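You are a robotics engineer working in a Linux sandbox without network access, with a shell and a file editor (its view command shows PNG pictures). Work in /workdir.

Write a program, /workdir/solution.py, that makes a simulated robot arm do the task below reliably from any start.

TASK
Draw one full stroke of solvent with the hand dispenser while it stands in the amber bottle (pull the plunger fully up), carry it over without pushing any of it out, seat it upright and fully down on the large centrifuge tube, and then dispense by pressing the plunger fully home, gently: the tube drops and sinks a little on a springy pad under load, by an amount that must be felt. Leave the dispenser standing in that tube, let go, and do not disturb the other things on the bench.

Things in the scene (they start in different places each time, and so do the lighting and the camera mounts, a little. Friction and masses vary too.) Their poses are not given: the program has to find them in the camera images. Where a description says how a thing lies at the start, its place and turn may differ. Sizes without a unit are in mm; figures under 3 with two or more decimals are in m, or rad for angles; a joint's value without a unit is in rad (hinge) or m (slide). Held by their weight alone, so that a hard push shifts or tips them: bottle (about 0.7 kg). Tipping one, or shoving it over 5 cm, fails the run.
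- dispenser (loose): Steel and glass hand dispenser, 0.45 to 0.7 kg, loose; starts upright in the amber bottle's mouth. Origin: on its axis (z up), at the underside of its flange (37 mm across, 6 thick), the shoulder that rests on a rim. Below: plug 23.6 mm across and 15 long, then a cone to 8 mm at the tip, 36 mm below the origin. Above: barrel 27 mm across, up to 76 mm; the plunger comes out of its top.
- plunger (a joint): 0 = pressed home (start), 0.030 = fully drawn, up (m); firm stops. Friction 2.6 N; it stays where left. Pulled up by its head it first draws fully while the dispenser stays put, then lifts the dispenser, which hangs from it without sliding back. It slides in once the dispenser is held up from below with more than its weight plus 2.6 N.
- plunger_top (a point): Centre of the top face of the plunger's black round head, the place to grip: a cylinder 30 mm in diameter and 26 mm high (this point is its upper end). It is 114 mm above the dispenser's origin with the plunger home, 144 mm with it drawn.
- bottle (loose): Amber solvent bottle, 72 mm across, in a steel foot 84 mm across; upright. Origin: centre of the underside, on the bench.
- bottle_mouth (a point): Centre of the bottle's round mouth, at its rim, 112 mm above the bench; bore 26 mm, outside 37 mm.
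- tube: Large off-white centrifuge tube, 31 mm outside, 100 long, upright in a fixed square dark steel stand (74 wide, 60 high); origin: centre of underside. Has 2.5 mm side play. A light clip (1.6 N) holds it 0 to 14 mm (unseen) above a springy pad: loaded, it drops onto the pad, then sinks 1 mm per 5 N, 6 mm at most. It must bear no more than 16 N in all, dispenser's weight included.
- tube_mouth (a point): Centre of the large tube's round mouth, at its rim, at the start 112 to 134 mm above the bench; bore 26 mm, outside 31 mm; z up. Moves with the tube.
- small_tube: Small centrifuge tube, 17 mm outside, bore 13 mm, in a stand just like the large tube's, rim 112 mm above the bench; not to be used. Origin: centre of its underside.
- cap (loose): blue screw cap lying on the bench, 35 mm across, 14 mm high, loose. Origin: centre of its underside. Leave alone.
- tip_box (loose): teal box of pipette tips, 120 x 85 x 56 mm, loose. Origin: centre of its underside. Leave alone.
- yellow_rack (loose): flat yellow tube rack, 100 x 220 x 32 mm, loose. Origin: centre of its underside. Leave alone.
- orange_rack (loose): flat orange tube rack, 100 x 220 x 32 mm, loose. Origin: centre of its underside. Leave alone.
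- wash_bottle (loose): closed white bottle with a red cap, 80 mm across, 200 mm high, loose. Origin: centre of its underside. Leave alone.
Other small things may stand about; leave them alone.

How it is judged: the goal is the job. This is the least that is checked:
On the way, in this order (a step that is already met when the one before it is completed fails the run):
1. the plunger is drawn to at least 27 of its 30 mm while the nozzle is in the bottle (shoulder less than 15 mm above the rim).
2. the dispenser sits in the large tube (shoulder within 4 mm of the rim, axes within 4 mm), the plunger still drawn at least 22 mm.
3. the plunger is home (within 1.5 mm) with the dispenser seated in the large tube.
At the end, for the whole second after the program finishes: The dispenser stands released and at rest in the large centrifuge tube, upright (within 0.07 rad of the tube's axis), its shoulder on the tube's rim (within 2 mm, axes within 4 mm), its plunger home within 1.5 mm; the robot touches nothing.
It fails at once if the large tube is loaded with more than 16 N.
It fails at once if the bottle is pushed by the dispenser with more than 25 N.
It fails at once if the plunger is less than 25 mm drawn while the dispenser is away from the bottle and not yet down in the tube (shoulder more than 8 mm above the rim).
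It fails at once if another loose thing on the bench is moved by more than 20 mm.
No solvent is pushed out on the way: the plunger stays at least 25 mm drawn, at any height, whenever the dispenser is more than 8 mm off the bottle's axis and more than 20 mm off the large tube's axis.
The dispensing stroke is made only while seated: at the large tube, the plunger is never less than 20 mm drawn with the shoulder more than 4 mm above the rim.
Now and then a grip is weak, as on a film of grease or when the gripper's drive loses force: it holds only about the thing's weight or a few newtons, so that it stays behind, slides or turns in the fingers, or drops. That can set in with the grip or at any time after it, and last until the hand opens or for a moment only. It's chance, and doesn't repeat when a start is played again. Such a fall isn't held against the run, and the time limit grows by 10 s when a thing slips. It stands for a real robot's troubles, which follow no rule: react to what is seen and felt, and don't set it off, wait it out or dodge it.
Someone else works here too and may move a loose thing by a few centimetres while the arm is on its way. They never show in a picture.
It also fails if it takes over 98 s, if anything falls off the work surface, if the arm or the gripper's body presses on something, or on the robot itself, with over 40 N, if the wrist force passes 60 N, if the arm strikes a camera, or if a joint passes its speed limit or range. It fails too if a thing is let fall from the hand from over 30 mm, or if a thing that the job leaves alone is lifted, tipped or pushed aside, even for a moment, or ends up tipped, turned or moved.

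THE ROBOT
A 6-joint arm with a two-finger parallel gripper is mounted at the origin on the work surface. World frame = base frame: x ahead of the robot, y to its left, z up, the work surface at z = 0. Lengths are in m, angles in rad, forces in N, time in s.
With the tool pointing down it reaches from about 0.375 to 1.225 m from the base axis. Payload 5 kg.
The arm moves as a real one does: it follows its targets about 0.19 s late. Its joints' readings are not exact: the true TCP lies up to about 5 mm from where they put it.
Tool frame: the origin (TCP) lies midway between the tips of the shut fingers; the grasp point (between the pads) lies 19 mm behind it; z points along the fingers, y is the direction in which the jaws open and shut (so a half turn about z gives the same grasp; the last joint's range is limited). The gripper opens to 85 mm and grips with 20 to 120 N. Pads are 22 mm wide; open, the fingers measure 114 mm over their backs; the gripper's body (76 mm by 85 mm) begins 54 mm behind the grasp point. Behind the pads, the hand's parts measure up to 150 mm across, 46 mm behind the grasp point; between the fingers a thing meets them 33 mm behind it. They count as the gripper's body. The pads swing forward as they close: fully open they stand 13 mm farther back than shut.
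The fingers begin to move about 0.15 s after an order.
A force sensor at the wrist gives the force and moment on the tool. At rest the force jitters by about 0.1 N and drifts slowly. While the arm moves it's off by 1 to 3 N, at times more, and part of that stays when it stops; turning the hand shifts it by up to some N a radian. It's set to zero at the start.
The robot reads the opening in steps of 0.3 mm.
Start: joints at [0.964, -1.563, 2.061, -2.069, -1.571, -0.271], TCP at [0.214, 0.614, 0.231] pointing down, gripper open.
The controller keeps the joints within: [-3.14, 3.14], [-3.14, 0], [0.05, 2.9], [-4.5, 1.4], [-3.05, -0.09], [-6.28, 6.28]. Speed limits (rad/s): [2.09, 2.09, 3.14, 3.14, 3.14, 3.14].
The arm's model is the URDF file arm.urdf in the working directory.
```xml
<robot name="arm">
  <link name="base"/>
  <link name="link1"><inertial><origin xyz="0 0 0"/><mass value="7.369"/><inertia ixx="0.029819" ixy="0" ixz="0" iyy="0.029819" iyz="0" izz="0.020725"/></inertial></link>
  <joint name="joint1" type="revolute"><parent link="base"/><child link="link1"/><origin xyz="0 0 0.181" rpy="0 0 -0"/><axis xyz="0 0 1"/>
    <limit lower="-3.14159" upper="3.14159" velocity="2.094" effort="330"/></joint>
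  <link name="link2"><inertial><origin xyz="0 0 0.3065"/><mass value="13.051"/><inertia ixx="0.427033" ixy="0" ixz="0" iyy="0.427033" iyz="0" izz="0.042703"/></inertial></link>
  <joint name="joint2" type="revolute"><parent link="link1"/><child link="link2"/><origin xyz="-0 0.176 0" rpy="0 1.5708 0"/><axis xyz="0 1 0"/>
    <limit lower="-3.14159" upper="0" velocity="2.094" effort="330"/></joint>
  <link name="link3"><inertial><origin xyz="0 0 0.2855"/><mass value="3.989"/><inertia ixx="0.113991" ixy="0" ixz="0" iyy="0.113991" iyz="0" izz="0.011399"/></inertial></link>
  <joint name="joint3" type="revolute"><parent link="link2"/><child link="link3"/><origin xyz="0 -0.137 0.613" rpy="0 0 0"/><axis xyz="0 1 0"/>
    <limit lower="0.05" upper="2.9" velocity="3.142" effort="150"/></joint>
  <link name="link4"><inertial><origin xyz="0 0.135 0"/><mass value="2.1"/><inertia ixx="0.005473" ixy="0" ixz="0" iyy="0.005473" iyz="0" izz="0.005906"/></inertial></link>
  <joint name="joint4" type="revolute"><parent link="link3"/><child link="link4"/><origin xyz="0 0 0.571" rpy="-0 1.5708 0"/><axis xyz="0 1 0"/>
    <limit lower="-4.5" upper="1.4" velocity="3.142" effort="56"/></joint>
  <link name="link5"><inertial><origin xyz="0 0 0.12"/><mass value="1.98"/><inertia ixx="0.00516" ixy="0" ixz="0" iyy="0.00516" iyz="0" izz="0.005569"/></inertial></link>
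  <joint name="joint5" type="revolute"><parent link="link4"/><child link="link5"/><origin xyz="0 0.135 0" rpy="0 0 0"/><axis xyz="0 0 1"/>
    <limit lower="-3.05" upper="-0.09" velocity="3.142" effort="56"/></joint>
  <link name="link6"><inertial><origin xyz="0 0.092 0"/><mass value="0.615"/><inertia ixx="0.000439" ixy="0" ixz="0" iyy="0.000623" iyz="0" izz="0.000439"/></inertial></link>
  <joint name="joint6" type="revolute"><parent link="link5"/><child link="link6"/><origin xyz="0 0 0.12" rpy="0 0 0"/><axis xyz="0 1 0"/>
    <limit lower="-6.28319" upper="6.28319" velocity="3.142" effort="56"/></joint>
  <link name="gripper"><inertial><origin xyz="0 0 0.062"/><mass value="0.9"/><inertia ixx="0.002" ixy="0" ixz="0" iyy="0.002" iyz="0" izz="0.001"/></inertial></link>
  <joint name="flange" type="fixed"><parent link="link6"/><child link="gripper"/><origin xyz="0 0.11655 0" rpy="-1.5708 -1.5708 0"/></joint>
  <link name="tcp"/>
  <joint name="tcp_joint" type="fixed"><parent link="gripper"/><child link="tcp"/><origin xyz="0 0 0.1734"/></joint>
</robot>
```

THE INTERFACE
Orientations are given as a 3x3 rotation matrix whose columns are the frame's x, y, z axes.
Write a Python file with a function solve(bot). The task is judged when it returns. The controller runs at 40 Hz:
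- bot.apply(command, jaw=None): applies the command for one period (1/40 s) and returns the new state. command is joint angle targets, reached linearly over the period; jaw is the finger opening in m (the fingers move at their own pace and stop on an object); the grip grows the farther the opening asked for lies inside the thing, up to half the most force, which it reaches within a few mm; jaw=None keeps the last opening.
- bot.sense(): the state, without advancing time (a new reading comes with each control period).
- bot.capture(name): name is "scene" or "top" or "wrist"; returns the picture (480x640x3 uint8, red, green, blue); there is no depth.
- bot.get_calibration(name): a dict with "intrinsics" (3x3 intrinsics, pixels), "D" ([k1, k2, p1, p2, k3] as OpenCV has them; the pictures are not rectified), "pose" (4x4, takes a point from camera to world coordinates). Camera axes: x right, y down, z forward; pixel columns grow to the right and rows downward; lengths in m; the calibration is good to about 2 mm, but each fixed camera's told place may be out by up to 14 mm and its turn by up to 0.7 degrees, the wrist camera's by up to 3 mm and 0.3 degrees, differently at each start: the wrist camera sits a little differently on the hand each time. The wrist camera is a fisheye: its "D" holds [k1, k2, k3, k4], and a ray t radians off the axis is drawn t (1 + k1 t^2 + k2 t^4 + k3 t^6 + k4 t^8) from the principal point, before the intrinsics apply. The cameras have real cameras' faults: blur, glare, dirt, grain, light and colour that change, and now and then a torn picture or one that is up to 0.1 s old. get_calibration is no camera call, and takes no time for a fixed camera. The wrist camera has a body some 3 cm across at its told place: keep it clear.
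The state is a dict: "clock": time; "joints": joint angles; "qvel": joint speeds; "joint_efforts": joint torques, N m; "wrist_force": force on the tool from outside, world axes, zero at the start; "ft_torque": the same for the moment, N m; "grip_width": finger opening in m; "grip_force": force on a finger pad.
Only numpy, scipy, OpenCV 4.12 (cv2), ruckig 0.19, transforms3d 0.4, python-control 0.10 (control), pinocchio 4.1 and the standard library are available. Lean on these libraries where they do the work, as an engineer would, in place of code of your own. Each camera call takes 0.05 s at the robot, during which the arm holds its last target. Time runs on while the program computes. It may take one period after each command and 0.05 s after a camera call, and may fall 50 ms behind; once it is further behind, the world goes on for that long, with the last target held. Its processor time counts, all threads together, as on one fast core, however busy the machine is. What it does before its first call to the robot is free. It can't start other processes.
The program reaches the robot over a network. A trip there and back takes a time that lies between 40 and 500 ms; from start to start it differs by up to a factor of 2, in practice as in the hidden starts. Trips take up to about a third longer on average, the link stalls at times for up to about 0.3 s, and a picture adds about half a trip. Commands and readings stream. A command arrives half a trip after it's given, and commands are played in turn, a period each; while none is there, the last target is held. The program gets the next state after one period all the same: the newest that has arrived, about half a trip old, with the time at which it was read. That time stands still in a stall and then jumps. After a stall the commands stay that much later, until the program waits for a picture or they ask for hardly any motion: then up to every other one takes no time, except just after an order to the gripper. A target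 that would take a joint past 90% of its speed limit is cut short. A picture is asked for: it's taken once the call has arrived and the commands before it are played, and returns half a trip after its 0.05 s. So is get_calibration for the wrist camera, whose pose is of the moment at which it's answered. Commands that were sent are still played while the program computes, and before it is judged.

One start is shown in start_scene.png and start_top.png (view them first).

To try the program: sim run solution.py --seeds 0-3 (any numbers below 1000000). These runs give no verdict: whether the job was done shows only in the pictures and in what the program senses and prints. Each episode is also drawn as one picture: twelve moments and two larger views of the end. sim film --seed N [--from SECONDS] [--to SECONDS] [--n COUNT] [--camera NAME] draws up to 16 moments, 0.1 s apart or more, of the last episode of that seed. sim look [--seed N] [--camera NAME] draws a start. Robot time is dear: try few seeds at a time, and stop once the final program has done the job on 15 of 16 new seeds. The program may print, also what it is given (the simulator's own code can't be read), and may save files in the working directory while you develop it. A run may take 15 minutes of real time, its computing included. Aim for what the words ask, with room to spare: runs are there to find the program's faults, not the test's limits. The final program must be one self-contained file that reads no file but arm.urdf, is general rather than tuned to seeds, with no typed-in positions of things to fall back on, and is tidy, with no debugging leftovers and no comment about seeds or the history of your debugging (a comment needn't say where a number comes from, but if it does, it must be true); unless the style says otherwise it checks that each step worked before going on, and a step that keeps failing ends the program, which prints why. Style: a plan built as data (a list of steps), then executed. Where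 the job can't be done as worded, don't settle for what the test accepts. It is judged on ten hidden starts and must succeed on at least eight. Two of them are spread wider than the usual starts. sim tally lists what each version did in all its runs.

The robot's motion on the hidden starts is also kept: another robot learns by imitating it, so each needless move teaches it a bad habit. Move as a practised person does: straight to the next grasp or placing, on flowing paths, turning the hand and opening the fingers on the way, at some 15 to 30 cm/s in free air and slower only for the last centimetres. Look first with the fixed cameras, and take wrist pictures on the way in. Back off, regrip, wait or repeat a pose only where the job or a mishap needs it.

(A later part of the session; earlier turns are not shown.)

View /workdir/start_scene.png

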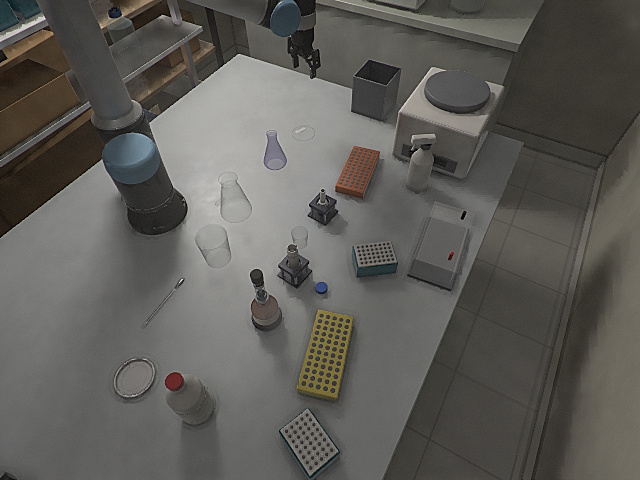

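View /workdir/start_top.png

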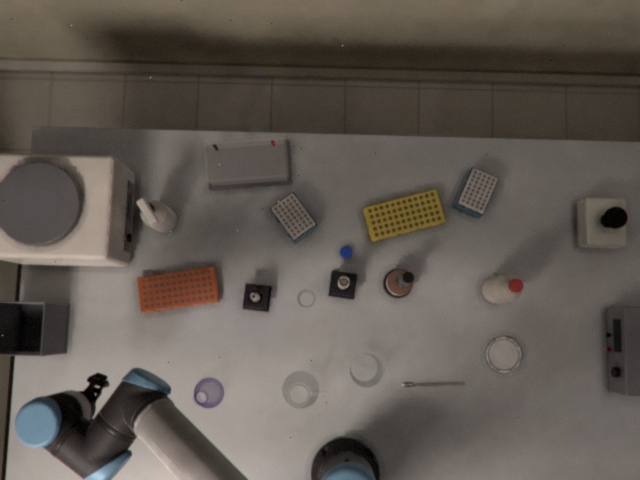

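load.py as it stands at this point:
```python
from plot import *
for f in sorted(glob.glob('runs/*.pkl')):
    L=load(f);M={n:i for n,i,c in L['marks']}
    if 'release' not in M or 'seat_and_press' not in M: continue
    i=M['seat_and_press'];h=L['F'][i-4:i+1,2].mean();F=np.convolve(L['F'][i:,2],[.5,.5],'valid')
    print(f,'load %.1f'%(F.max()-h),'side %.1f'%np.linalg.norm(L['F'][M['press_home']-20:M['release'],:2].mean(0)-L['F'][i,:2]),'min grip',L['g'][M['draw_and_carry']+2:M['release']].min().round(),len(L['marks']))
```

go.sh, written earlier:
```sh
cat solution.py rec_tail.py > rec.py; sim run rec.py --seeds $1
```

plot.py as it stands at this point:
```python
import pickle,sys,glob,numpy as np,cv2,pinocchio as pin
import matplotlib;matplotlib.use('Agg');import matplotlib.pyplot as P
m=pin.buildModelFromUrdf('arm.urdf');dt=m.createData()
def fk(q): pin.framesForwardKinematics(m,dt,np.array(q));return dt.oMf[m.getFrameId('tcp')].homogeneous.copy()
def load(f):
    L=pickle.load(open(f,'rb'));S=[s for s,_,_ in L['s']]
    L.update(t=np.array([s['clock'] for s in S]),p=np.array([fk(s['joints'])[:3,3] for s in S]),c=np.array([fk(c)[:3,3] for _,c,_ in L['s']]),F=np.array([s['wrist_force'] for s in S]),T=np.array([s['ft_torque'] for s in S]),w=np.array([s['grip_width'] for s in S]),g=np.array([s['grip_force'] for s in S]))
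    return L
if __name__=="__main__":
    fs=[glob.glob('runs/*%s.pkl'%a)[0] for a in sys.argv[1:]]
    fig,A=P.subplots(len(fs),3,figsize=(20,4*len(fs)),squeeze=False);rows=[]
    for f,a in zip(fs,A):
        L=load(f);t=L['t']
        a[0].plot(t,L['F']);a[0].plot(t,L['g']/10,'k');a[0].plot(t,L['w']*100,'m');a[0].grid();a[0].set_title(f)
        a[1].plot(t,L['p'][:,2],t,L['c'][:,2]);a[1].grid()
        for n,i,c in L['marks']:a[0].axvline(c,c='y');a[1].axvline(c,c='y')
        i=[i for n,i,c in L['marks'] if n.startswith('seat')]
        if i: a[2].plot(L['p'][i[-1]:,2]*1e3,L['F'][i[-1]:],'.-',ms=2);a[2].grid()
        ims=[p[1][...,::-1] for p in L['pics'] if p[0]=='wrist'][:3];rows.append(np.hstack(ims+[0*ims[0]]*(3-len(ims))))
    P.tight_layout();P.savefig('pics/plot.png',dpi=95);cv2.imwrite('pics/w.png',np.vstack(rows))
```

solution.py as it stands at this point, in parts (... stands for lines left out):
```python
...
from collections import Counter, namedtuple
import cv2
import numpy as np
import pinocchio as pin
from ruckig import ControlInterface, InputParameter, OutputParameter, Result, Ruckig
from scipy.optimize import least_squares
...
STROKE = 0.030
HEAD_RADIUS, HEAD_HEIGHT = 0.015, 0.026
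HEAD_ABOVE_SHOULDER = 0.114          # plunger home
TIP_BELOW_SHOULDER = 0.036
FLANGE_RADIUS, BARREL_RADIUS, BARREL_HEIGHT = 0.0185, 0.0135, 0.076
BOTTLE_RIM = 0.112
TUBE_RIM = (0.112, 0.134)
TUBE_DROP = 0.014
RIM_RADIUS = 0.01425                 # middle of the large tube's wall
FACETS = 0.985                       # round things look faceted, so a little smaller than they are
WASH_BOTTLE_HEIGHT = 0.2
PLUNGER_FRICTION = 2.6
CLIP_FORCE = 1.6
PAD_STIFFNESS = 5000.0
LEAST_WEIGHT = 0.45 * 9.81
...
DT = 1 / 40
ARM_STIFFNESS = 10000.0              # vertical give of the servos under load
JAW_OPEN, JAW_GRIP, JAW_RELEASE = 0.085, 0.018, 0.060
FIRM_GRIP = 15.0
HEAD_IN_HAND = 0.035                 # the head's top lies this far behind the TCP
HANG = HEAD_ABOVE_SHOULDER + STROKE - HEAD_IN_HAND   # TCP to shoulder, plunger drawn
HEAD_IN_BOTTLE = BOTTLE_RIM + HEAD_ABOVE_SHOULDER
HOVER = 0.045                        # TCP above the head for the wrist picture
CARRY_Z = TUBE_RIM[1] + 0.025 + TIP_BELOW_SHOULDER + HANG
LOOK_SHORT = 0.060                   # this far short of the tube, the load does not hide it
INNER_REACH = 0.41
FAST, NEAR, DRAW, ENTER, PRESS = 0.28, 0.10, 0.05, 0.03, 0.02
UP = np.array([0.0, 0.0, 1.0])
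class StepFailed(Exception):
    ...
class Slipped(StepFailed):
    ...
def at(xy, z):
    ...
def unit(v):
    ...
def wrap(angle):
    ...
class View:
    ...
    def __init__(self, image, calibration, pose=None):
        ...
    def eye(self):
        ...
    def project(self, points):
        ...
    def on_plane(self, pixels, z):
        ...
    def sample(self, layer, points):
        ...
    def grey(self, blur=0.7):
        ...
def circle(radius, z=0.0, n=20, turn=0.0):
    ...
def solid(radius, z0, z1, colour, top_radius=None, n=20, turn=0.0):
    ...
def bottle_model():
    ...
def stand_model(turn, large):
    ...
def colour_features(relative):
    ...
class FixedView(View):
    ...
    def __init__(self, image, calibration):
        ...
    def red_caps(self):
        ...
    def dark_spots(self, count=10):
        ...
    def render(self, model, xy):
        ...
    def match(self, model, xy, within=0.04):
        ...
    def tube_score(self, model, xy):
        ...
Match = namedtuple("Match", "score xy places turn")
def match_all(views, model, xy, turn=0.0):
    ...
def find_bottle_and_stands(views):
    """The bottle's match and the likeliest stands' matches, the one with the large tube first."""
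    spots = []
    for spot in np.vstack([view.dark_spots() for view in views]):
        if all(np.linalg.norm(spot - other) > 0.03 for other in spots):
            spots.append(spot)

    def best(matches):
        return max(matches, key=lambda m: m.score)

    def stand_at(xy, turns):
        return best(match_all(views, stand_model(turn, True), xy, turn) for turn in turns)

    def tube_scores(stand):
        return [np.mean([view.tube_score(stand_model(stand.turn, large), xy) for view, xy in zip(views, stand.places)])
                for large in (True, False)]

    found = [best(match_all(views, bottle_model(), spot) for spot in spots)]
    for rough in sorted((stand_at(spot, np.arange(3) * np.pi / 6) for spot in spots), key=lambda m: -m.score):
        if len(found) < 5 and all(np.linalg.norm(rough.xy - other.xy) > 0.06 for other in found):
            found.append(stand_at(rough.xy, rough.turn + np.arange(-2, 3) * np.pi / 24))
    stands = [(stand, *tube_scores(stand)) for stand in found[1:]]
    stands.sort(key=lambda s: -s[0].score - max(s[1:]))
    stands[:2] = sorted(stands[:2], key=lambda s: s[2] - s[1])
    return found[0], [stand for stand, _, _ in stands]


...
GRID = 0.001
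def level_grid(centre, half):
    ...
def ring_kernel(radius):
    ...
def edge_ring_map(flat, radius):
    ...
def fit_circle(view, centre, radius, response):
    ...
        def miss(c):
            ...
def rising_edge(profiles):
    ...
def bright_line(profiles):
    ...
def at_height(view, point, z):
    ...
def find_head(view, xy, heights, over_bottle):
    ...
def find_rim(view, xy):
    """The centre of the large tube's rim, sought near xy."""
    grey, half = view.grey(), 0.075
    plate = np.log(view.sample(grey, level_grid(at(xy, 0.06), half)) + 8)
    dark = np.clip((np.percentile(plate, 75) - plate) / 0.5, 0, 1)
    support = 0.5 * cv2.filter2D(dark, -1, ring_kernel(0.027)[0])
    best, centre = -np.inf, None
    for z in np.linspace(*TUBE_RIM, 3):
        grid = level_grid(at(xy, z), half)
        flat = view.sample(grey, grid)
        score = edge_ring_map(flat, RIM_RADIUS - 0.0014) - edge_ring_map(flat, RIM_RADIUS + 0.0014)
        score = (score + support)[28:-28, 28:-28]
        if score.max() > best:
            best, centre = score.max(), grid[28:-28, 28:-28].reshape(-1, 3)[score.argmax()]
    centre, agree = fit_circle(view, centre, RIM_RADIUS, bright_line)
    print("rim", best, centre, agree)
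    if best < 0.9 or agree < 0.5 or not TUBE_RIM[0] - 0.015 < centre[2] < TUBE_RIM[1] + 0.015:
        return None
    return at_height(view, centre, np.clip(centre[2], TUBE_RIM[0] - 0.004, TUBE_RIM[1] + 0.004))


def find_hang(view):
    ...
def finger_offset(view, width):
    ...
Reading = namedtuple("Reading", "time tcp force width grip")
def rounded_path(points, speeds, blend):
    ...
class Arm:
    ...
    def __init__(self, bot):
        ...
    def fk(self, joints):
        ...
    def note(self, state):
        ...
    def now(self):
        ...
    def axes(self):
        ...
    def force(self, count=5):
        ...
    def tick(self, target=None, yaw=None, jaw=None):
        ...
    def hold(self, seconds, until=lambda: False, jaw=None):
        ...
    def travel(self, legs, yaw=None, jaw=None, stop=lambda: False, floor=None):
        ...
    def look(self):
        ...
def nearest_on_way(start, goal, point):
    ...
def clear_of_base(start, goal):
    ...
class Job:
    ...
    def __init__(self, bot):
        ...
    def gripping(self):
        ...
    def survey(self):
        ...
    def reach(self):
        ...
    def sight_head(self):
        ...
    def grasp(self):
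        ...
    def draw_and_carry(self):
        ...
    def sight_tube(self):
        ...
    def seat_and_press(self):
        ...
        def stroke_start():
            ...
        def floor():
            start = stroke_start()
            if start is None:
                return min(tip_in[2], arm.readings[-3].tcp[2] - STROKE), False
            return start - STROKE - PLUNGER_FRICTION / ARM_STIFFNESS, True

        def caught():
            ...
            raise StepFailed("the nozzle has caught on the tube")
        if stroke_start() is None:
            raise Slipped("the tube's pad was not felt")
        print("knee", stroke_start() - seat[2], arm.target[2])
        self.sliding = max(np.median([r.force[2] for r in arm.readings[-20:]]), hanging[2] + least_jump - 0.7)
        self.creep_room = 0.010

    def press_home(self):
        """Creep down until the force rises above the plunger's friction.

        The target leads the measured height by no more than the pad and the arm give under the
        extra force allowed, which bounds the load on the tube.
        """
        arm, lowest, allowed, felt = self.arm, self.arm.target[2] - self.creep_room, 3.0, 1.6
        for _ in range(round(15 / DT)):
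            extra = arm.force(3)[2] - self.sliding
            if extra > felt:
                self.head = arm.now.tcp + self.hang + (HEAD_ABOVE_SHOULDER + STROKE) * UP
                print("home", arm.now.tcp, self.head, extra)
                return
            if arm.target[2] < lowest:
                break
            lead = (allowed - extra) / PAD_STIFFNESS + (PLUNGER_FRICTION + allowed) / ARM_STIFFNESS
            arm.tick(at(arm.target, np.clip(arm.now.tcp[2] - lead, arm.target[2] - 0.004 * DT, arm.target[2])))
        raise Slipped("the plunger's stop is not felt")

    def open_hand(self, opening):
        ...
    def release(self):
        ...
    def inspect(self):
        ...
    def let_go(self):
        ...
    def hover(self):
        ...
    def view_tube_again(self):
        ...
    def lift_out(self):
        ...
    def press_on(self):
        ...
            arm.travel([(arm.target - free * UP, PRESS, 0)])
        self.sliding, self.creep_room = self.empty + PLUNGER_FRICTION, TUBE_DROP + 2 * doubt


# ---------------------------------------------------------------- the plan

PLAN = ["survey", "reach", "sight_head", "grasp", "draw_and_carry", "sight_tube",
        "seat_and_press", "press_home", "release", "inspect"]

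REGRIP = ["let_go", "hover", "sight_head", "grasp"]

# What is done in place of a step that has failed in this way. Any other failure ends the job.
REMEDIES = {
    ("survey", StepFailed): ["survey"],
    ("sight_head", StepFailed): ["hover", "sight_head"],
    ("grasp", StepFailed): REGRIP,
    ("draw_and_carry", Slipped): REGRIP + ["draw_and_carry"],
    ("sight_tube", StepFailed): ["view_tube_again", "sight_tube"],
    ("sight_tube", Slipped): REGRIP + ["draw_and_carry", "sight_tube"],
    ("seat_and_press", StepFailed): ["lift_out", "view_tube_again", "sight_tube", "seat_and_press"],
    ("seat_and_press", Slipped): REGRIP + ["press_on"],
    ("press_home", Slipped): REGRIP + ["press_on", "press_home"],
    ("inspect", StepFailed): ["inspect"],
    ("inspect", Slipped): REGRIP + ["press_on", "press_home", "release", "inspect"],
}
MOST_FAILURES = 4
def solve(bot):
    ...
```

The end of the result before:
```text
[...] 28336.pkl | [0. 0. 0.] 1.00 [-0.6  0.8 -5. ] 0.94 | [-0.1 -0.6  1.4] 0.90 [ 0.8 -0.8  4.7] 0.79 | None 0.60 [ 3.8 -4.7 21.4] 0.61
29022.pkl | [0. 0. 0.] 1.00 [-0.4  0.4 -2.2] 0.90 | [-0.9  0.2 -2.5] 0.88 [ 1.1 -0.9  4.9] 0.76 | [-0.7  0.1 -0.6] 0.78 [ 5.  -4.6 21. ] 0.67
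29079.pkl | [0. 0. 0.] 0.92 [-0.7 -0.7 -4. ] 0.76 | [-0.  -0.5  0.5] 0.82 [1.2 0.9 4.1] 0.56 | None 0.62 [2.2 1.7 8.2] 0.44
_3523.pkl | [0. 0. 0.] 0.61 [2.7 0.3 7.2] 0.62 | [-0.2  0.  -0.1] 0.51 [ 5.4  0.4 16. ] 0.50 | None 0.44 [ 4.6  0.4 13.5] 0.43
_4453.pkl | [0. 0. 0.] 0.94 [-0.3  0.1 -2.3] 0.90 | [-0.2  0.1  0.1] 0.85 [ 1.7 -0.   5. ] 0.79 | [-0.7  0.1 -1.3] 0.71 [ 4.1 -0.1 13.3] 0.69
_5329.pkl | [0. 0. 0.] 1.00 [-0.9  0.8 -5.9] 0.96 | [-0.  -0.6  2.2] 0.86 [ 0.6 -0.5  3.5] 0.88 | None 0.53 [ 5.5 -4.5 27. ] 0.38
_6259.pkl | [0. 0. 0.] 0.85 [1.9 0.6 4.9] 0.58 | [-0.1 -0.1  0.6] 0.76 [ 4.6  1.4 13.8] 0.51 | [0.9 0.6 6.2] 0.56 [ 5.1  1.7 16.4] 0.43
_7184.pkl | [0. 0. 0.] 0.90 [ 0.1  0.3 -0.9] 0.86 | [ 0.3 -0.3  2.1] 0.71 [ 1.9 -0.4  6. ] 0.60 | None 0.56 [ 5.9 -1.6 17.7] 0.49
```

```bash
cd /workdir; python - <<'E'
import re
s=open('solution.py').read()
s=re.sub(r' *print\("(head|rim|hang|survey|knee|home|inspect)".*\n','',s)
s=s.replace("""            spots.append(spot)

""","""            spots.append(spot)
    if len(spots) < 3:
        raise StepFailed("the fixed cameras show too little on the bench")

""")
open('solution.py','w').write(s)
E
grep -n print solution.py; awk 'length>120' solution.py; mv runs/* old/; sh go.sh 130-133 | grep -v -E "drawn|printed"| cut -c1-260; python load.py; python - <<'E'
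from plot import *
fig,A=P.subplots(4,2,figsize=(18,11))
for a,f in zip(A,sorted(glob.glob('runs/*'))):
    L=load(f);a[0].plot(np.arange(len(L['c'])-1)/40,np.linalg.norm(np.diff(L['c'],axis=0),axis=1)*40);a[0].grid()
    i=[i for n,i,c in L['marks'] if n=='press_home'][0];a[1].plot(L['t'][i-120:i+120],L['F'][i-120:i+120]);a[1].grid()
P.tight_layout();P.savefig('pics/plot.png',dpi=90)
E
```

View /workdir/pics/plot.png

```text
802:                print(f"Giving up at {step}: {failure}.")
804:            print(f"{step}: {failure}; going on with {', '.join(remedy)}.")
806:    print("Done: the dispenser stands in the large tube with its plunger home.")
seed 130: ran (22.32 s, 0.62 s of it while the program computed)
  peaks (forces smoothed over 0.04 s; joint_speed as a share of its limit): {'wrist_N': 5.51, 'joint_speed': 0.3}
    Done: the dispenser stands in the large tube with its plunger home.
    /workdir/runs/1799217766_8343.pkl [('survey', 0.2), ('reach', 1.7), ('sight_h', 4.2), ('grasp', 5.1), ('draw_an', 7.2), ('sight_t', 10.8), ('seat_an', 11.9), ('press_h', 16.3), ('release', 18.2), ('inspect', 19.7)]
seed 131: ran (24.43 s, 0.7 s of it while the program computed)
  peaks (forces smoothed over 0.04 s; joint_speed as a share of its limit): {'wrist_N': 6.39, 'joint_speed': 0.32}
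    Done: the dispenser stands in the large tube with its plunger home.
    /workdir/runs/1799217767_8344.pkl [('survey', 0.3), ('reach', 2.0), ('sight_h', 5.6), ('grasp', 6.7), ('draw_an', 8.8), ('sight_t', 12.2), ('seat_an', 13.4), ('press_h', 17.9), ('release', 20.1), ('inspect', 21.6)]
seed 132: ran (25.77 s, 0.58 s of it while the program computed)
  peaks (forces smoothed over 0.04 s; joint_speed as a share of its limit): {'wrist_N': 6.22, 'joint_speed': 0.33}
    Done: the dispenser stands in the large tube with its plunger home.
    /workdir/runs/1799217769_8346.pkl [('survey', 0.2), ('reach', 2.0), ('sight_h', 6.2), ('grasp', 7.3), ('draw_an', 9.5), ('sight_t', 13.5), ('seat_an', 14.8), ('press_h', 19.5), ('release', 21.4), ('inspect', 22.9)]
seed 133: ran (22.02 s, 0.65 s of it while the program computed)
  peaks (forces smoothed over 0.04 s; joint_speed as a share of its limit): {'wrist_N': 5.57, 'joint_speed': 0.3}
    Done: the dispenser stands in the large tube with its plunger home.
    /workdir/runs/1799217766_8348.pkl [('survey', 0.1), ('reach', 1.3), ('sight_h', 4.6), ('grasp', 5.4), ('draw_an', 7.4), ('sight_t', 10.4), ('seat_an', 11.4), ('press_h', 15.6), ('release', 18.3), ('inspect', 19.7)]
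4 run
runs/1799217766_8343.pkl load 10.3 side 0.1 min grip 59.0 10
runs/1799217766_8348.pkl load 10.2 side 0.9 min grip 59.0 10
runs/1799217767_8344.pkl load 12.6 side 0.3 min grip 59.0 10
runs/1799217769_8346.pkl load 10.9 side 0.6 min grip 59.0 10
```

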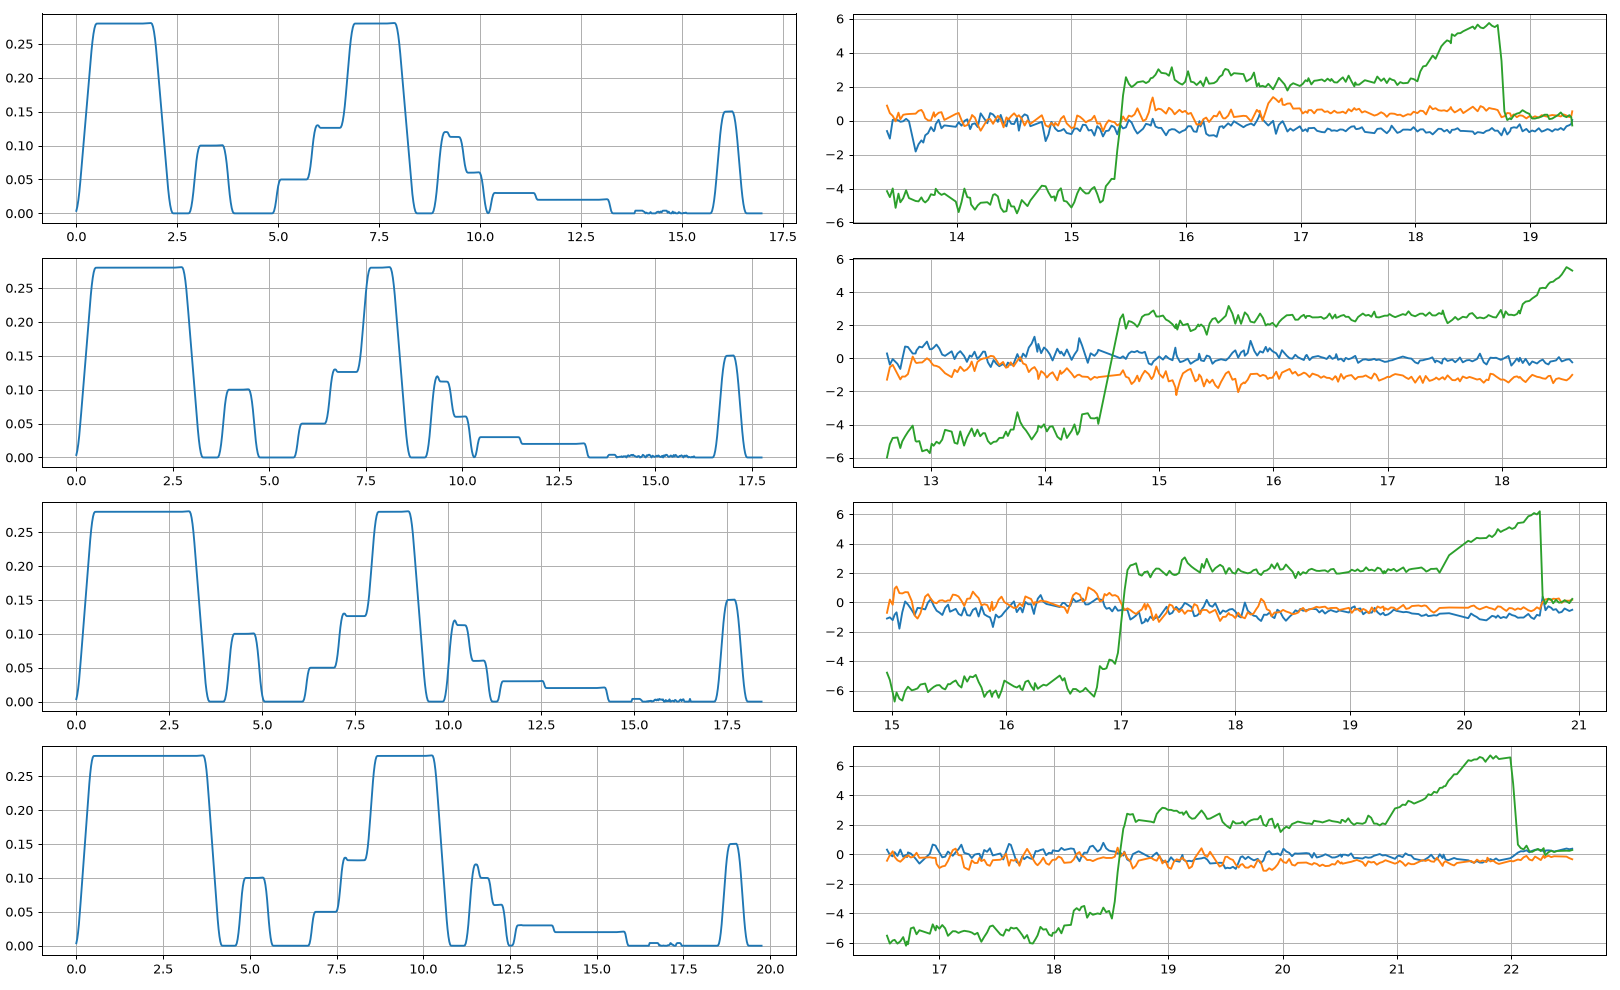

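```bash
cd /workdir; sed -i 's/return min(tip_in\[2\], arm.readings/return min(tip_in[2] - 0.8 * STROKE, arm.readings/' solution.py; wc -l solution.py; sed -n '1,75p;395,810p' solution.py
```

```text
806 solution.py
"""Draw a stroke with the hand dispenser, carry it to the large tube and dispense it there.

The fixed cameras give rough places, a wrist picture before each contact gives the exact one,
and the wrist force tells when the dispenser is seated and when the plunger is home.
The job is the list PLAN at the end of the file. Units: m, rad, N, s.
"""
from collections import Counter, namedtuple

import cv2
import numpy as np
import pinocchio as pin
from ruckig import ControlInterface, InputParameter, OutputParameter, Result, Ruckig
from scipy.optimize import least_squares

cv2.setNumThreads(1)

# The things
STROKE = 0.030
HEAD_RADIUS, HEAD_HEIGHT = 0.015, 0.026
HEAD_ABOVE_SHOULDER = 0.114          # plunger home
TIP_BELOW_SHOULDER = 0.036
FLANGE_RADIUS, BARREL_RADIUS, BARREL_HEIGHT = 0.0185, 0.0135, 0.076
BOTTLE_RIM = 0.112
TUBE_RIM = (0.112, 0.134)
TUBE_DROP = 0.014
RIM_RADIUS = 0.01425                 # middle of the large tube's wall
FACETS = 0.985                       # round things look faceted, so a little smaller than they are
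WASH_BOTTLE_HEIGHT = 0.2
PLUNGER_FRICTION = 2.6
CLIP_FORCE = 1.6
PAD_STIFFNESS = 5000.0
LEAST_WEIGHT = 0.45 * 9.81

# The hand and its motion
DT = 1 / 40
ARM_STIFFNESS = 10000.0              # vertical give of the servos under load
JAW_OPEN, JAW_GRIP, JAW_RELEASE = 0.085, 0.018, 0.060
FIRM_GRIP = 15.0
HEAD_IN_HAND = 0.035                 # the head's top lies this far behind the TCP
HANG = HEAD_ABOVE_SHOULDER + STROKE - HEAD_IN_HAND   # TCP to shoulder, plunger drawn
HEAD_IN_BOTTLE = BOTTLE_RIM + HEAD_ABOVE_SHOULDER
HOVER = 0.045                        # TCP above the head for the wrist picture
CARRY_Z = TUBE_RIM[1] + 0.025 + TIP_BELOW_SHOULDER + HANG
LOOK_SHORT = 0.060                   # this far short of the tube, the load does not hide it
INNER_REACH = 0.41
FAST, NEAR, DRAW, ENTER, PRESS = 0.28, 0.10, 0.05, 0.03, 0.02
UP = np.array([0.0, 0.0, 1.0])


class StepFailed(Exception):
    """A step's check did not pass."""


class Slipped(StepFailed):
    """The dispenser has left the fingers, or slides in them."""


def at(xy, z):
    return np.array([xy[0], xy[1], z])


def unit(v):
    return v / (np.linalg.norm(v) + 1e-12)


def wrap(angle):
    return (angle + np.pi) % (2 * np.pi) - np.pi


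# ---------------------------------------------------------------- pictures

class View:
    """A picture with the camera that took it."""

    def __init__(self, image, calibration, pose=None):
    across = abs(np.einsum("mpk,pk->mp", edges, normals))
    score = across / (np.linalg.norm(edges, axis=2) + 0.02) @ shares
    undisturbed = (abs(moves[:, 0]) < 0.002) & (abs(moves[:, 2] + 0.001) < 0.0045)
    if score.max() < score[undisturbed].max() + 0.25:
        return HANG * UP
    return HANG * UP + moves[score.argmax()]


def finger_offset(view, width):
    """How far along the tool's y the gap between the open fingers seems to lie; view in tool frame."""
    step = 0.0001
    y = np.arange(-0.006, 0.006, step)
    x = np.linspace(-0.006, 0.006, 13)[:, None]
    grey, edges = np.log(view.grey(1.0) + 8), []
    for side in (-1, 1):
        points = np.dstack(np.broadcast_arrays(x, side * width / 2 + y, -0.013))
        edges.append(np.maximum(-side * np.gradient(view.sample(grey, points).mean(0)), 0))
    i, j = np.indices((len(y), len(y)))
    both = np.sqrt(edges[0][i]) + np.sqrt(edges[1][j])
    best = np.argmax(both * (abs(i - j) * step < 0.003))
    return (y[i.flat[best]] + y[j.flat[best]]) / 2


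# ---------------------------------------------------------------- the arm

Reading = namedtuple("Reading", "time tcp force width grip")


def rounded_path(points, speeds, blend):
    """Points along a polyline with rounded corners, their distances along it and their speeds."""
    path, pace = [points[0]], [speeds[0]]
    u = np.linspace(0, 1, 25)[:, None]
    for k in range(1, len(points) - 1):
        back, ahead = points[k - 1] - points[k], points[k + 1] - points[k]
        reach_back = min(blend[k - 1], np.linalg.norm(path[-1] - points[k]))
        reach_ahead = min(blend[k - 1], np.linalg.norm(ahead) * (0.5 if k < len(points) - 2 else 1))
        path.extend(points[k] + (1 - u) ** 2 * unit(back) * reach_back + u ** 2 * unit(ahead) * reach_ahead)
        bend = np.linalg.norm(unit(back) + unit(ahead)) + 1e-6
        corner_speed = np.sqrt(0.9 * min(reach_back, reach_ahead) / bend) if bend > 0.05 else np.inf
        pace.extend([speeds[k - 1]] + [min(max(speeds[k - 1], speeds[k]), max(corner_speed, PRESS))] * 24)
    path, pace = np.array(path + [points[-1]]), np.array(pace + [speeds[-1]])
    return path, np.r_[0, np.cumsum(np.linalg.norm(np.diff(path, axis=0), axis=1))], pace


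class Arm:
    """Moves the TCP with the tool pointing down; yaw is the heading of the tool's x axis."""

    def __init__(self, bot):
        self.bot = bot
        self.model = pin.buildModelFromUrdf("arm.urdf")
        self.data = self.model.createData()
        self.frame = self.model.getFrameId("tcp")
        state = bot.sense()
        self.command = np.array(state["joints"], float)
        pose = self.fk(self.command)
        self.target, self.yaw = pose[:3, 3].copy(), np.arctan2(pose[1, 0], pose[0, 0])
        self.readings = []
        self.note(state)
        self.wrist = bot.get_calibration("wrist")
        self.mount = np.linalg.inv(pose) @ np.array(self.wrist["pose"])

    def fk(self, joints):
        pin.framesForwardKinematics(self.model, self.data, np.asarray(joints, float))
        return self.data.oMf[self.frame].homogeneous.copy()

    def note(self, state):
        if not self.readings or state["clock"] > self.now.time:
            self.readings.append(Reading(state["clock"], self.fk(state["joints"])[:3, 3],
                                         np.array(state["wrist_force"]), state["grip_width"], state["grip_force"]))

    @property
    def now(self):
        return self.readings[-1]

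    @property
    def axes(self):
        return pin.rpy.rpyToMatrix(np.pi, 0, self.yaw)

    def force(self, count=5):
        return np.mean([r.force for r in self.readings[-count:]], axis=0)

    def tick(self, target=None, yaw=None, jaw=None):
        """One control period."""
        self.target = self.target if target is None else np.array(target)
        self.yaw = self.yaw if yaw is None else yaw
        for _ in range(3):
            pose = self.fk(self.command)
            error = np.r_[self.target - pose[:3, 3], pin.log3(self.axes @ pose[:3, :3].T)]
            jacobian = pin.computeFrameJacobian(self.model, self.data, self.command, self.frame,
                                                pin.LOCAL_WORLD_ALIGNED)
            self.command = self.command + np.linalg.solve(jacobian, error)
        self.note(self.bot.apply(self.command, jaw))

    def hold(self, seconds, until=lambda: False, jaw=None):
        """Stay put for at most this long; tells whether `until` came true."""
        for _ in range(round(seconds / DT)):
            self.tick(jaw=jaw)
            jaw = None
            if until():
                return True
        return False

    def travel(self, legs, yaw=None, jaw=None, stop=lambda: False, floor=None):
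        """Move along legs of (point, speed, corner radius at its end) in one flowing motion.

        Brakes and returns False once `stop` is true. For a path that ends straight down, `floor`
        gives the lowest height allowed for now, and whether the move is to end there.
        """
        points, speeds, blends = zip(*legs)
        path, along, pace = rounded_path([self.target, *points], speeds, blends)
        first_yaw, length = self.yaw, along[-1] + 1e-9
        turn = 0.0 if yaw is None else yaw - first_yaw
        pace = np.minimum(pace, 1.1 * length / max(abs(turn), 1e-6))
        generator, goal, out = Ruckig(1, DT), InputParameter(1), OutputParameter(1)
        goal.max_acceleration, goal.max_jerk = [0.7], [5.0]
        end, stopped = length, False
        while True:
            s, v = goal.current_position[0], goal.current_velocity[0]
            braking = v * v / 1.4 + 0.12 * abs(v)
            if not stopped and stop():
                end, stopped = min(end, s + braking), True
            lowest, final = floor() if floor else (path[-1, 2], True)
            limit = min(end, length - (lowest - path[-1, 2]))
            first, last = np.clip(np.searchsorted(along, [s + 1e-9, s + braking + 1e-9]), 1, len(along) - 1)
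            speed = pace[first:last + 1].min()
            cruising = limit - s > 1.5 * braking + 0.002 + max(goal.current_acceleration[0], 0) * 0.03
            goal.control_interface = ControlInterface.Velocity if cruising else ControlInterface.Position
            goal.target_position, goal.target_velocity = [limit], [speed if cruising else 0.0]
            goal.max_velocity = [max(speed, v) + 1e-4]
            done = generator.update(goal, out) == Result.Finished and not cruising
            out.pass_to_input(goal)
            s = out.new_position[0]
            u = np.clip(s / length, 0, 1)
            self.tick([np.interp(s, along, axis) for axis in path.T], first_yaw + turn * u * u * (3 - 2 * u), jaw)
            jaw = None
            if done and (final or s > end - 1e-6):
                return not stopped

    def look(self):
        """A wrist picture, taken once the arm has caught up with its target."""
        self.hold(0.35)
        image = self.bot.capture("wrist")
        self.tick()
        return View(image, self.wrist, self.fk(self.bot.sense()["joints"]) @ self.mount)


def nearest_on_way(start, goal, point):
    """The point of the straight way that is nearest to `point`, seen from above."""
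    way = goal[:2] - start[:2]
    return start[:2] + way * np.clip((point - start[:2]) @ way / (way @ way + 1e-12), 0, 1)


def clear_of_base(start, goal):
    """A leg to put in if the straight way would pass too near the base; else none."""
    nearest = nearest_on_way(start, goal, np.zeros(2))
    to_ends = min(np.linalg.norm(nearest - start[:2]), np.linalg.norm(nearest - goal[:2]))
    if to_ends < 0.08 or np.linalg.norm(nearest) > INNER_REACH:
        return []
    return [(at(unit(nearest) * (INNER_REACH + 0.04), goal[2]), FAST, 0.2)]


# ---------------------------------------------------------------- the steps

class Job:
    """The steps of the job and what they have found out so far."""

    def __init__(self, bot):
        self.bot, self.arm = bot, Arm(bot)
        self.tube = self.rim = None
        self.other_stands, self.tall_things = [], []
        self.head = None                 # top of the plunger's head, where last seen or expected
        self.head_heights = [HEAD_IN_BOTTLE]
        self.in_tube = False
        self.hang = None                 # from the TCP to the shoulder with the plunger drawn, world axes
        self.rim_misses = 0
        self.empty = 0.0                 # upward wrist force with nothing in the hand
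        self.sliding = None              # ... and while the plunger slides in
        self.creep_room = None           # how much farther down the plunger's home may lie

    def gripping(self):
        return abs(self.arm.now.width - 2 * HEAD_RADIUS) < 0.005

    def survey(self):
        """Find the bottle and the tubes with the fixed cameras."""
        views = [FixedView(self.bot.capture(name), self.bot.get_calibration(name)) for name in ("top", "scene")]
        bottle, (large, *others) = find_bottle_and_stands(views)
        if min(bottle.score, large.score) < 0.42:
            raise StepFailed("the bottle and the large tube are not both to be seen")
        self.head, self.tube = at(bottle.xy, HEAD_IN_BOTTLE), large.xy
        self.other_stands = [stand.xy for stand in others]
        self.tall_things = views[0].red_caps() or views[1].red_caps()

    def reach(self):
        """Go above the plunger, turning the hand so that its camera will see the tube coming."""
        arm, start, goal = self.arm, self.arm.target, self.head + HOVER * UP
        easy = arm.yaw + np.arctan2(goal[1], goal[0]) - np.arctan2(start[1], start[0])
        camera_side = easy - np.arctan2(arm.mount[1, 3], arm.mount[0, 3])
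        carry = self.tube - goal[:2]
        off = wrap(np.arctan2(carry[1], carry[0]) - camera_side)
        rise = (at(start + 0.35 * (goal - start), goal[2]), FAST, 0.1)
        arm.travel((clear_of_base(start, goal) or [rise]) + [(goal, FAST, 0)],
                   yaw=easy + off - np.clip(off, -1.3, 1.3), jaw=JAW_OPEN)

    def sight_head(self):
        """Find the plunger's head in a wrist picture, which the fingers in it help to calibrate."""
        arm, expected = self.arm, self.head
        view = arm.look()
        self.empty = arm.force()[2]
        if arm.now.width > JAW_OPEN - 0.002:
            shift = finger_offset(View(view.image, arm.wrist, arm.mount), arm.now.width)
            arm.mount[1, 3] -= shift
            view.pose[:3, 3] -= shift * arm.axes[:, 1]
        head = find_head(view, expected, self.head_heights, not self.in_tube)
        if head is None:
            self.head = expected + 0.03 * UP
            raise StepFailed(f"the dispenser is not to be seen in the {'tube' if self.in_tube else 'bottle'}")
        self.head = head
        if np.linalg.norm(head[:2] - expected[:2]) > 0.035 or expected[2] - head[2] > 0.045:
            raise StepFailed("the plunger's head is too far off to be measured well")

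    def grasp(self):
        """Come down around the head and grip it."""
        arm = self.arm
        legs = [(self.head + 0.005 * UP, NEAR, 0.02), (self.head - HEAD_IN_HAND * UP, NEAR, 0)]
        if not arm.travel(legs, stop=lambda: arm.force(2)[2] - self.empty > 8):
            raise StepFailed("the hand met something on the way down")
        firm = arm.hold(1.8, lambda: arm.now.grip > FIRM_GRIP, jaw=JAW_GRIP)
        if not (firm and self.gripping()):
            raise StepFailed("the fingers have no firm hold of the head")
        self.hang = -HANG * UP

    def draw_and_carry(self):
        """Pull the plunger up until the dispenser hangs from it, lift it out and bring it near the tube."""
        arm, start = self.arm, self.arm.target
        self.head_heights = HEAD_IN_BOTTLE + np.linspace(0, STROKE, 4)
        goal = at(self.tube - LOOK_SHORT * unit(self.tube - start[:2]), CARRY_Z)
        way = clear_of_base(start, goal)
        height = CARRY_Z
        if any(np.linalg.norm(nearest_on_way(start, goal, xy) - xy) < 0.08 for xy in self.tall_things):
            height += WASH_BOTTLE_HEIGHT - TUBE_RIM[1]
            way = [(at(point, height), FAST, 0.03) for point in [leg[0] for leg in way] + [goal]]
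        drawn = at(start, HEAD_IN_BOTTLE + STROKE - HEAD_IN_HAND + 0.006)
        arm.travel([(drawn, DRAW, 0), (at(start, height), 1.3 * NEAR, 0.025), *way, (goal, FAST, 0)],
                   stop=lambda: not self.gripping())
        if not self.gripping():
            raise Slipped("the dispenser has slipped out of the fingers")

    def sight_tube(self):
        """Find the tube's rim, and how the dispenser hangs, in a wrist picture."""
        arm = self.arm
        view = arm.look()
        if not self.gripping() or self.empty - arm.force()[2] < 0.3 * LEAST_WEIGHT:
            raise Slipped("the dispenser does not hang from the hand")
        self.hang = arm.axes @ find_hang(View(view.image, arm.wrist, arm.mount))
        self.rim = find_rim(view, self.tube)
        if self.rim is None:
            raise StepFailed("the large tube's rim is not to be seen")

    def seat_and_press(self):
        """Lower the dispenser into the tube and go on down until the plunger is nearly home.

        The force jumps when the tube stands on its pad and the plunger starts to slide. Home lies
        one stroke below that, so the hand is never sent lower, however late the readings are.
        """
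        arm, seat = self.arm, self.rim - self.hang
        tip_in = seat + TIP_BELOW_SHOULDER * UP
        hanging, first = arm.force(), len(arm.readings)
        least_jump = LEAST_WEIGHT + PLUNGER_FRICTION
        self.in_tube, self.head = True, at(self.rim, self.rim[2] + HEAD_ABOVE_SHOULDER)
        self.head_heights = self.head[2] + np.linspace(-TUBE_DROP, STROKE, 6)

        def stroke_start():
            z, force = np.array([(r.tcp[2], r.force[2]) for r in arm.readings[first - 4:]]).T
            borne = (force > hanging[2] + (CLIP_FORCE + least_jump) / 2) & (z < tip_in[2] + 0.01)
            jumps = np.flatnonzero(borne[1:-2] & borne[2:-1] & borne[3:])
            return z[jumps[0]] if len(jumps) else None

        def floor():
            start = stroke_start()
            if start is None:
                return min(tip_in[2] - 0.8 * STROKE, arm.readings[-3].tcp[2] - STROKE), False
            return start - STROKE - PLUNGER_FRICTION / ARM_STIFFNESS, True

        def caught():
            start, side = stroke_start(), np.linalg.norm((arm.force() - hanging)[:2])
            return (start is not None and start > tip_in[2] - 0.006) or (side > 8 and arm.now.tcp[2] < tip_in[2])

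        above = at(seat, max(arm.target[2], tip_in[2] + 0.025))
        smooth = arm.travel([(above, 1.2 * NEAR, 0.02), (tip_in, 0.6 * NEAR, 0), (seat, ENTER, 0),
                             (seat - (TUBE_DROP + STROKE + 0.012) * UP, PRESS, 0)],
                            stop=lambda: caught() or not self.gripping(), floor=floor)
        if not self.gripping():
            raise Slipped("the dispenser has slipped out of the fingers at the tube")
        if not smooth:
            raise StepFailed("the nozzle has caught on the tube")
        if stroke_start() is None:
            raise Slipped("the tube's pad was not felt")
        self.sliding = max(np.median([r.force[2] for r in arm.readings[-20:]]), hanging[2] + least_jump - 0.7)
        self.creep_room = 0.010

    def press_home(self):
        """Creep down until the force rises above the plunger's friction.

        The target leads the measured height by no more than the pad and the arm give under the
        extra force allowed, which bounds the load on the tube.
        """
        arm, lowest, allowed, felt = self.arm, self.arm.target[2] - self.creep_room, 3.0, 1.6
        for _ in range(round(15 / DT)):
            extra = arm.force(3)[2] - self.sliding
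            if extra > felt:
                self.head = arm.now.tcp + self.hang + (HEAD_ABOVE_SHOULDER + STROKE) * UP
                return
            if arm.target[2] < lowest:
                break
            lead = (allowed - extra) / PAD_STIFFNESS + (PLUNGER_FRICTION + allowed) / ARM_STIFFNESS
            arm.tick(at(arm.target, np.clip(arm.now.tcp[2] - lead, arm.target[2] - 0.004 * DT, arm.target[2])))
        raise Slipped("the plunger's stop is not felt")

    def open_hand(self, opening):
        arm = self.arm
        if not arm.hold(2.0, lambda: arm.now.width > 2 * HEAD_RADIUS + 0.008, jaw=opening):
            raise StepFailed("the fingers do not open")

    def release(self):
        """Let go and rise clear of the head."""
        self.open_hand(JAW_RELEASE)
        self.arm.travel([(self.arm.target + (HEAD_IN_HAND + HOVER) * UP, 1.5 * NEAR, 0)])

    def inspect(self):
        """See that the head stands over the tube, and no higher than it was pressed."""
        head = find_head(self.arm.look(), self.rim, self.head_heights, False)
        if head is None:
            raise StepFailed("the dispenser is not to be seen in the tube")
        if np.linalg.norm(head[:2] - self.rim[:2]) > 0.010:
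            raise StepFailed("the dispenser does not stand upright in the tube")
        if head[2] > min(self.head[2] + 0.005, self.rim[2] + HEAD_ABOVE_SHOULDER + 0.008):
            raise Slipped("the plunger's head stands too high")

    # Remedies

    def let_go(self):
        """Open the hand, and expect the head as high as it can stand."""
        self.open_hand(JAW_OPEN)
        self.head = at(self.head, max(self.head_heights))

    def hover(self):
        """Go above where the head is expected, rising first."""
        start, goal = self.arm.target, self.head + HOVER * UP
        rise = [(at(start, goal[2]), 1.5 * NEAR, 0.015)] if start[2] < goal[2] else []
        self.arm.travel(rise + clear_of_base(start, goal) + [(goal, FAST, 0)])

    def view_tube_again(self):
        """Put the camera right above the tube; from the second miss on, above the next likeliest stand."""
        arm = self.arm
        self.rim_misses += 1
        if self.rim_misses >= 2 and self.other_stands:
            self.tube = self.other_stands.pop(0)
        height = CARRY_Z + max(0.0, -self.hang[2] - HANG)
        goal = at(self.tube - (arm.axes @ arm.mount[:3, 3])[:2], height)
        arm.travel(clear_of_base(arm.target, goal) + [(goal, FAST, 0)])

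    def lift_out(self):
        self.arm.travel([(at(self.arm.target, CARRY_Z + 0.01), NEAR, 0)])

    def press_on(self):
        """After a new grip at the tube, press as far as the plunger is sure to go."""
        arm, doubt = self.arm, 0.008
        free = self.head[2] - (self.rim[2] + HEAD_ABOVE_SHOULDER) - doubt
        if free > 0.001:
            arm.travel([(arm.target - free * UP, PRESS, 0)])
        self.sliding, self.creep_room = self.empty + PLUNGER_FRICTION, TUBE_DROP + 2 * doubt


# ---------------------------------------------------------------- the plan

PLAN = ["survey", "reach", "sight_head", "grasp", "draw_and_carry", "sight_tube",
        "seat_and_press", "press_home", "release", "inspect"]

REGRIP = ["let_go", "hover", "sight_head", "grasp"]

# What is done in place of a step that has failed in this way. Any other failure ends the job.
REMEDIES = {
    ("survey", StepFailed): ["survey"],
    ("sight_head", StepFailed): ["hover", "sight_head"],
    ("grasp", StepFailed): REGRIP,
    ("draw_and_carry", Slipped): REGRIP + ["draw_and_carry"],
    ("sight_tube", StepFailed): ["view_tube_again", "sight_tube"],
    ("sight_tube", Slipped): REGRIP + ["draw_and_carry", "sight_tube"],
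    ("seat_and_press", StepFailed): ["lift_out", "view_tube_again", "sight_tube", "seat_and_press"],
    ("seat_and_press", Slipped): REGRIP + ["press_on"],
    ("press_home", Slipped): REGRIP + ["press_on", "press_home"],
    ("inspect", StepFailed): ["inspect"],
    ("inspect", Slipped): REGRIP + ["press_on", "press_home", "release", "inspect"],
}
MOST_FAILURES = 4


def solve(bot):
    job, steps, failures = Job(bot), list(PLAN), Counter()
    while steps:
        step = steps.pop(0)
        try:
            getattr(job, step)()
        except StepFailed as failure:
            failures[step] += 1
            remedy = REMEDIES.get((step, type(failure)))
            if remedy is None or failures[step] >= MOST_FAILURES:
                print(f"Giving up at {step}: {failure}.")
                return
            print(f"{step}: {failure}; going on with {', '.join(remedy)}.")
            steps[:0] = remedy
    print("Done: the dispenser stands in the large tube with its plunger home.")
```

```bash
cd /workdir; python - <<'E'
s=open('solution.py').read()
def rep(a,b):
    global s
    assert a in s,a
    s=s.replace(a,b)
rep("if not self.gripping() or self.empty - arm.force()[2] < 0.3 * LEAST_WEIGHT:","if not self.gripping():")
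rep("best < 0.9 or agree","best < 1.0 or agree")
rep("FAST, NEAR, DRAW, ENTER, PRESS = 0.28, 0.10, 0.05, 0.03, 0.02\n","FAST, NEAR, DRAW, ENTER, PRESS = 0.28, 0.10, 0.05, 0.03, 0.02   # speeds\n")
rep("    def lift_out(self):\n","    def lift_out(self):\n        \"\"\"Lift the dispenser straight up, clear of the tube.\"\"\"\n")
open('solution.py','w').write(s)
E
(cat solution.py; cat <<'E'
_sv=Job.survey
def _f(s):
    _sv(s); s.tube,s.other_stands[0]=s.other_stands[0],s.tube; s.tall_things=[(s.tube+s.head[:2])/2]
Job.survey=_f
E
) > f_swap.py; sim run f_swap.py --seeds 140
```

```text
seed 140: ran (26.97 s, 1.0 s of it while the program computed)
  peaks (forces smoothed over 0.04 s; joint_speed as a share of its limit): {'wrist_N': 6.97, 'joint_speed': 0.26}
  printed:
    sight_tube: the large tube's rim is not to be seen; going on with view_tube_again, sight_tube.
    sight_tube: the large tube's rim is not to be seen; going on with view_tube_again, sight_tube.
    Done: the dispenser stands in the large tube with its plunger home.
seed 140 drawn, picture: /workdir/pics/film_102_140.png
1 run
```

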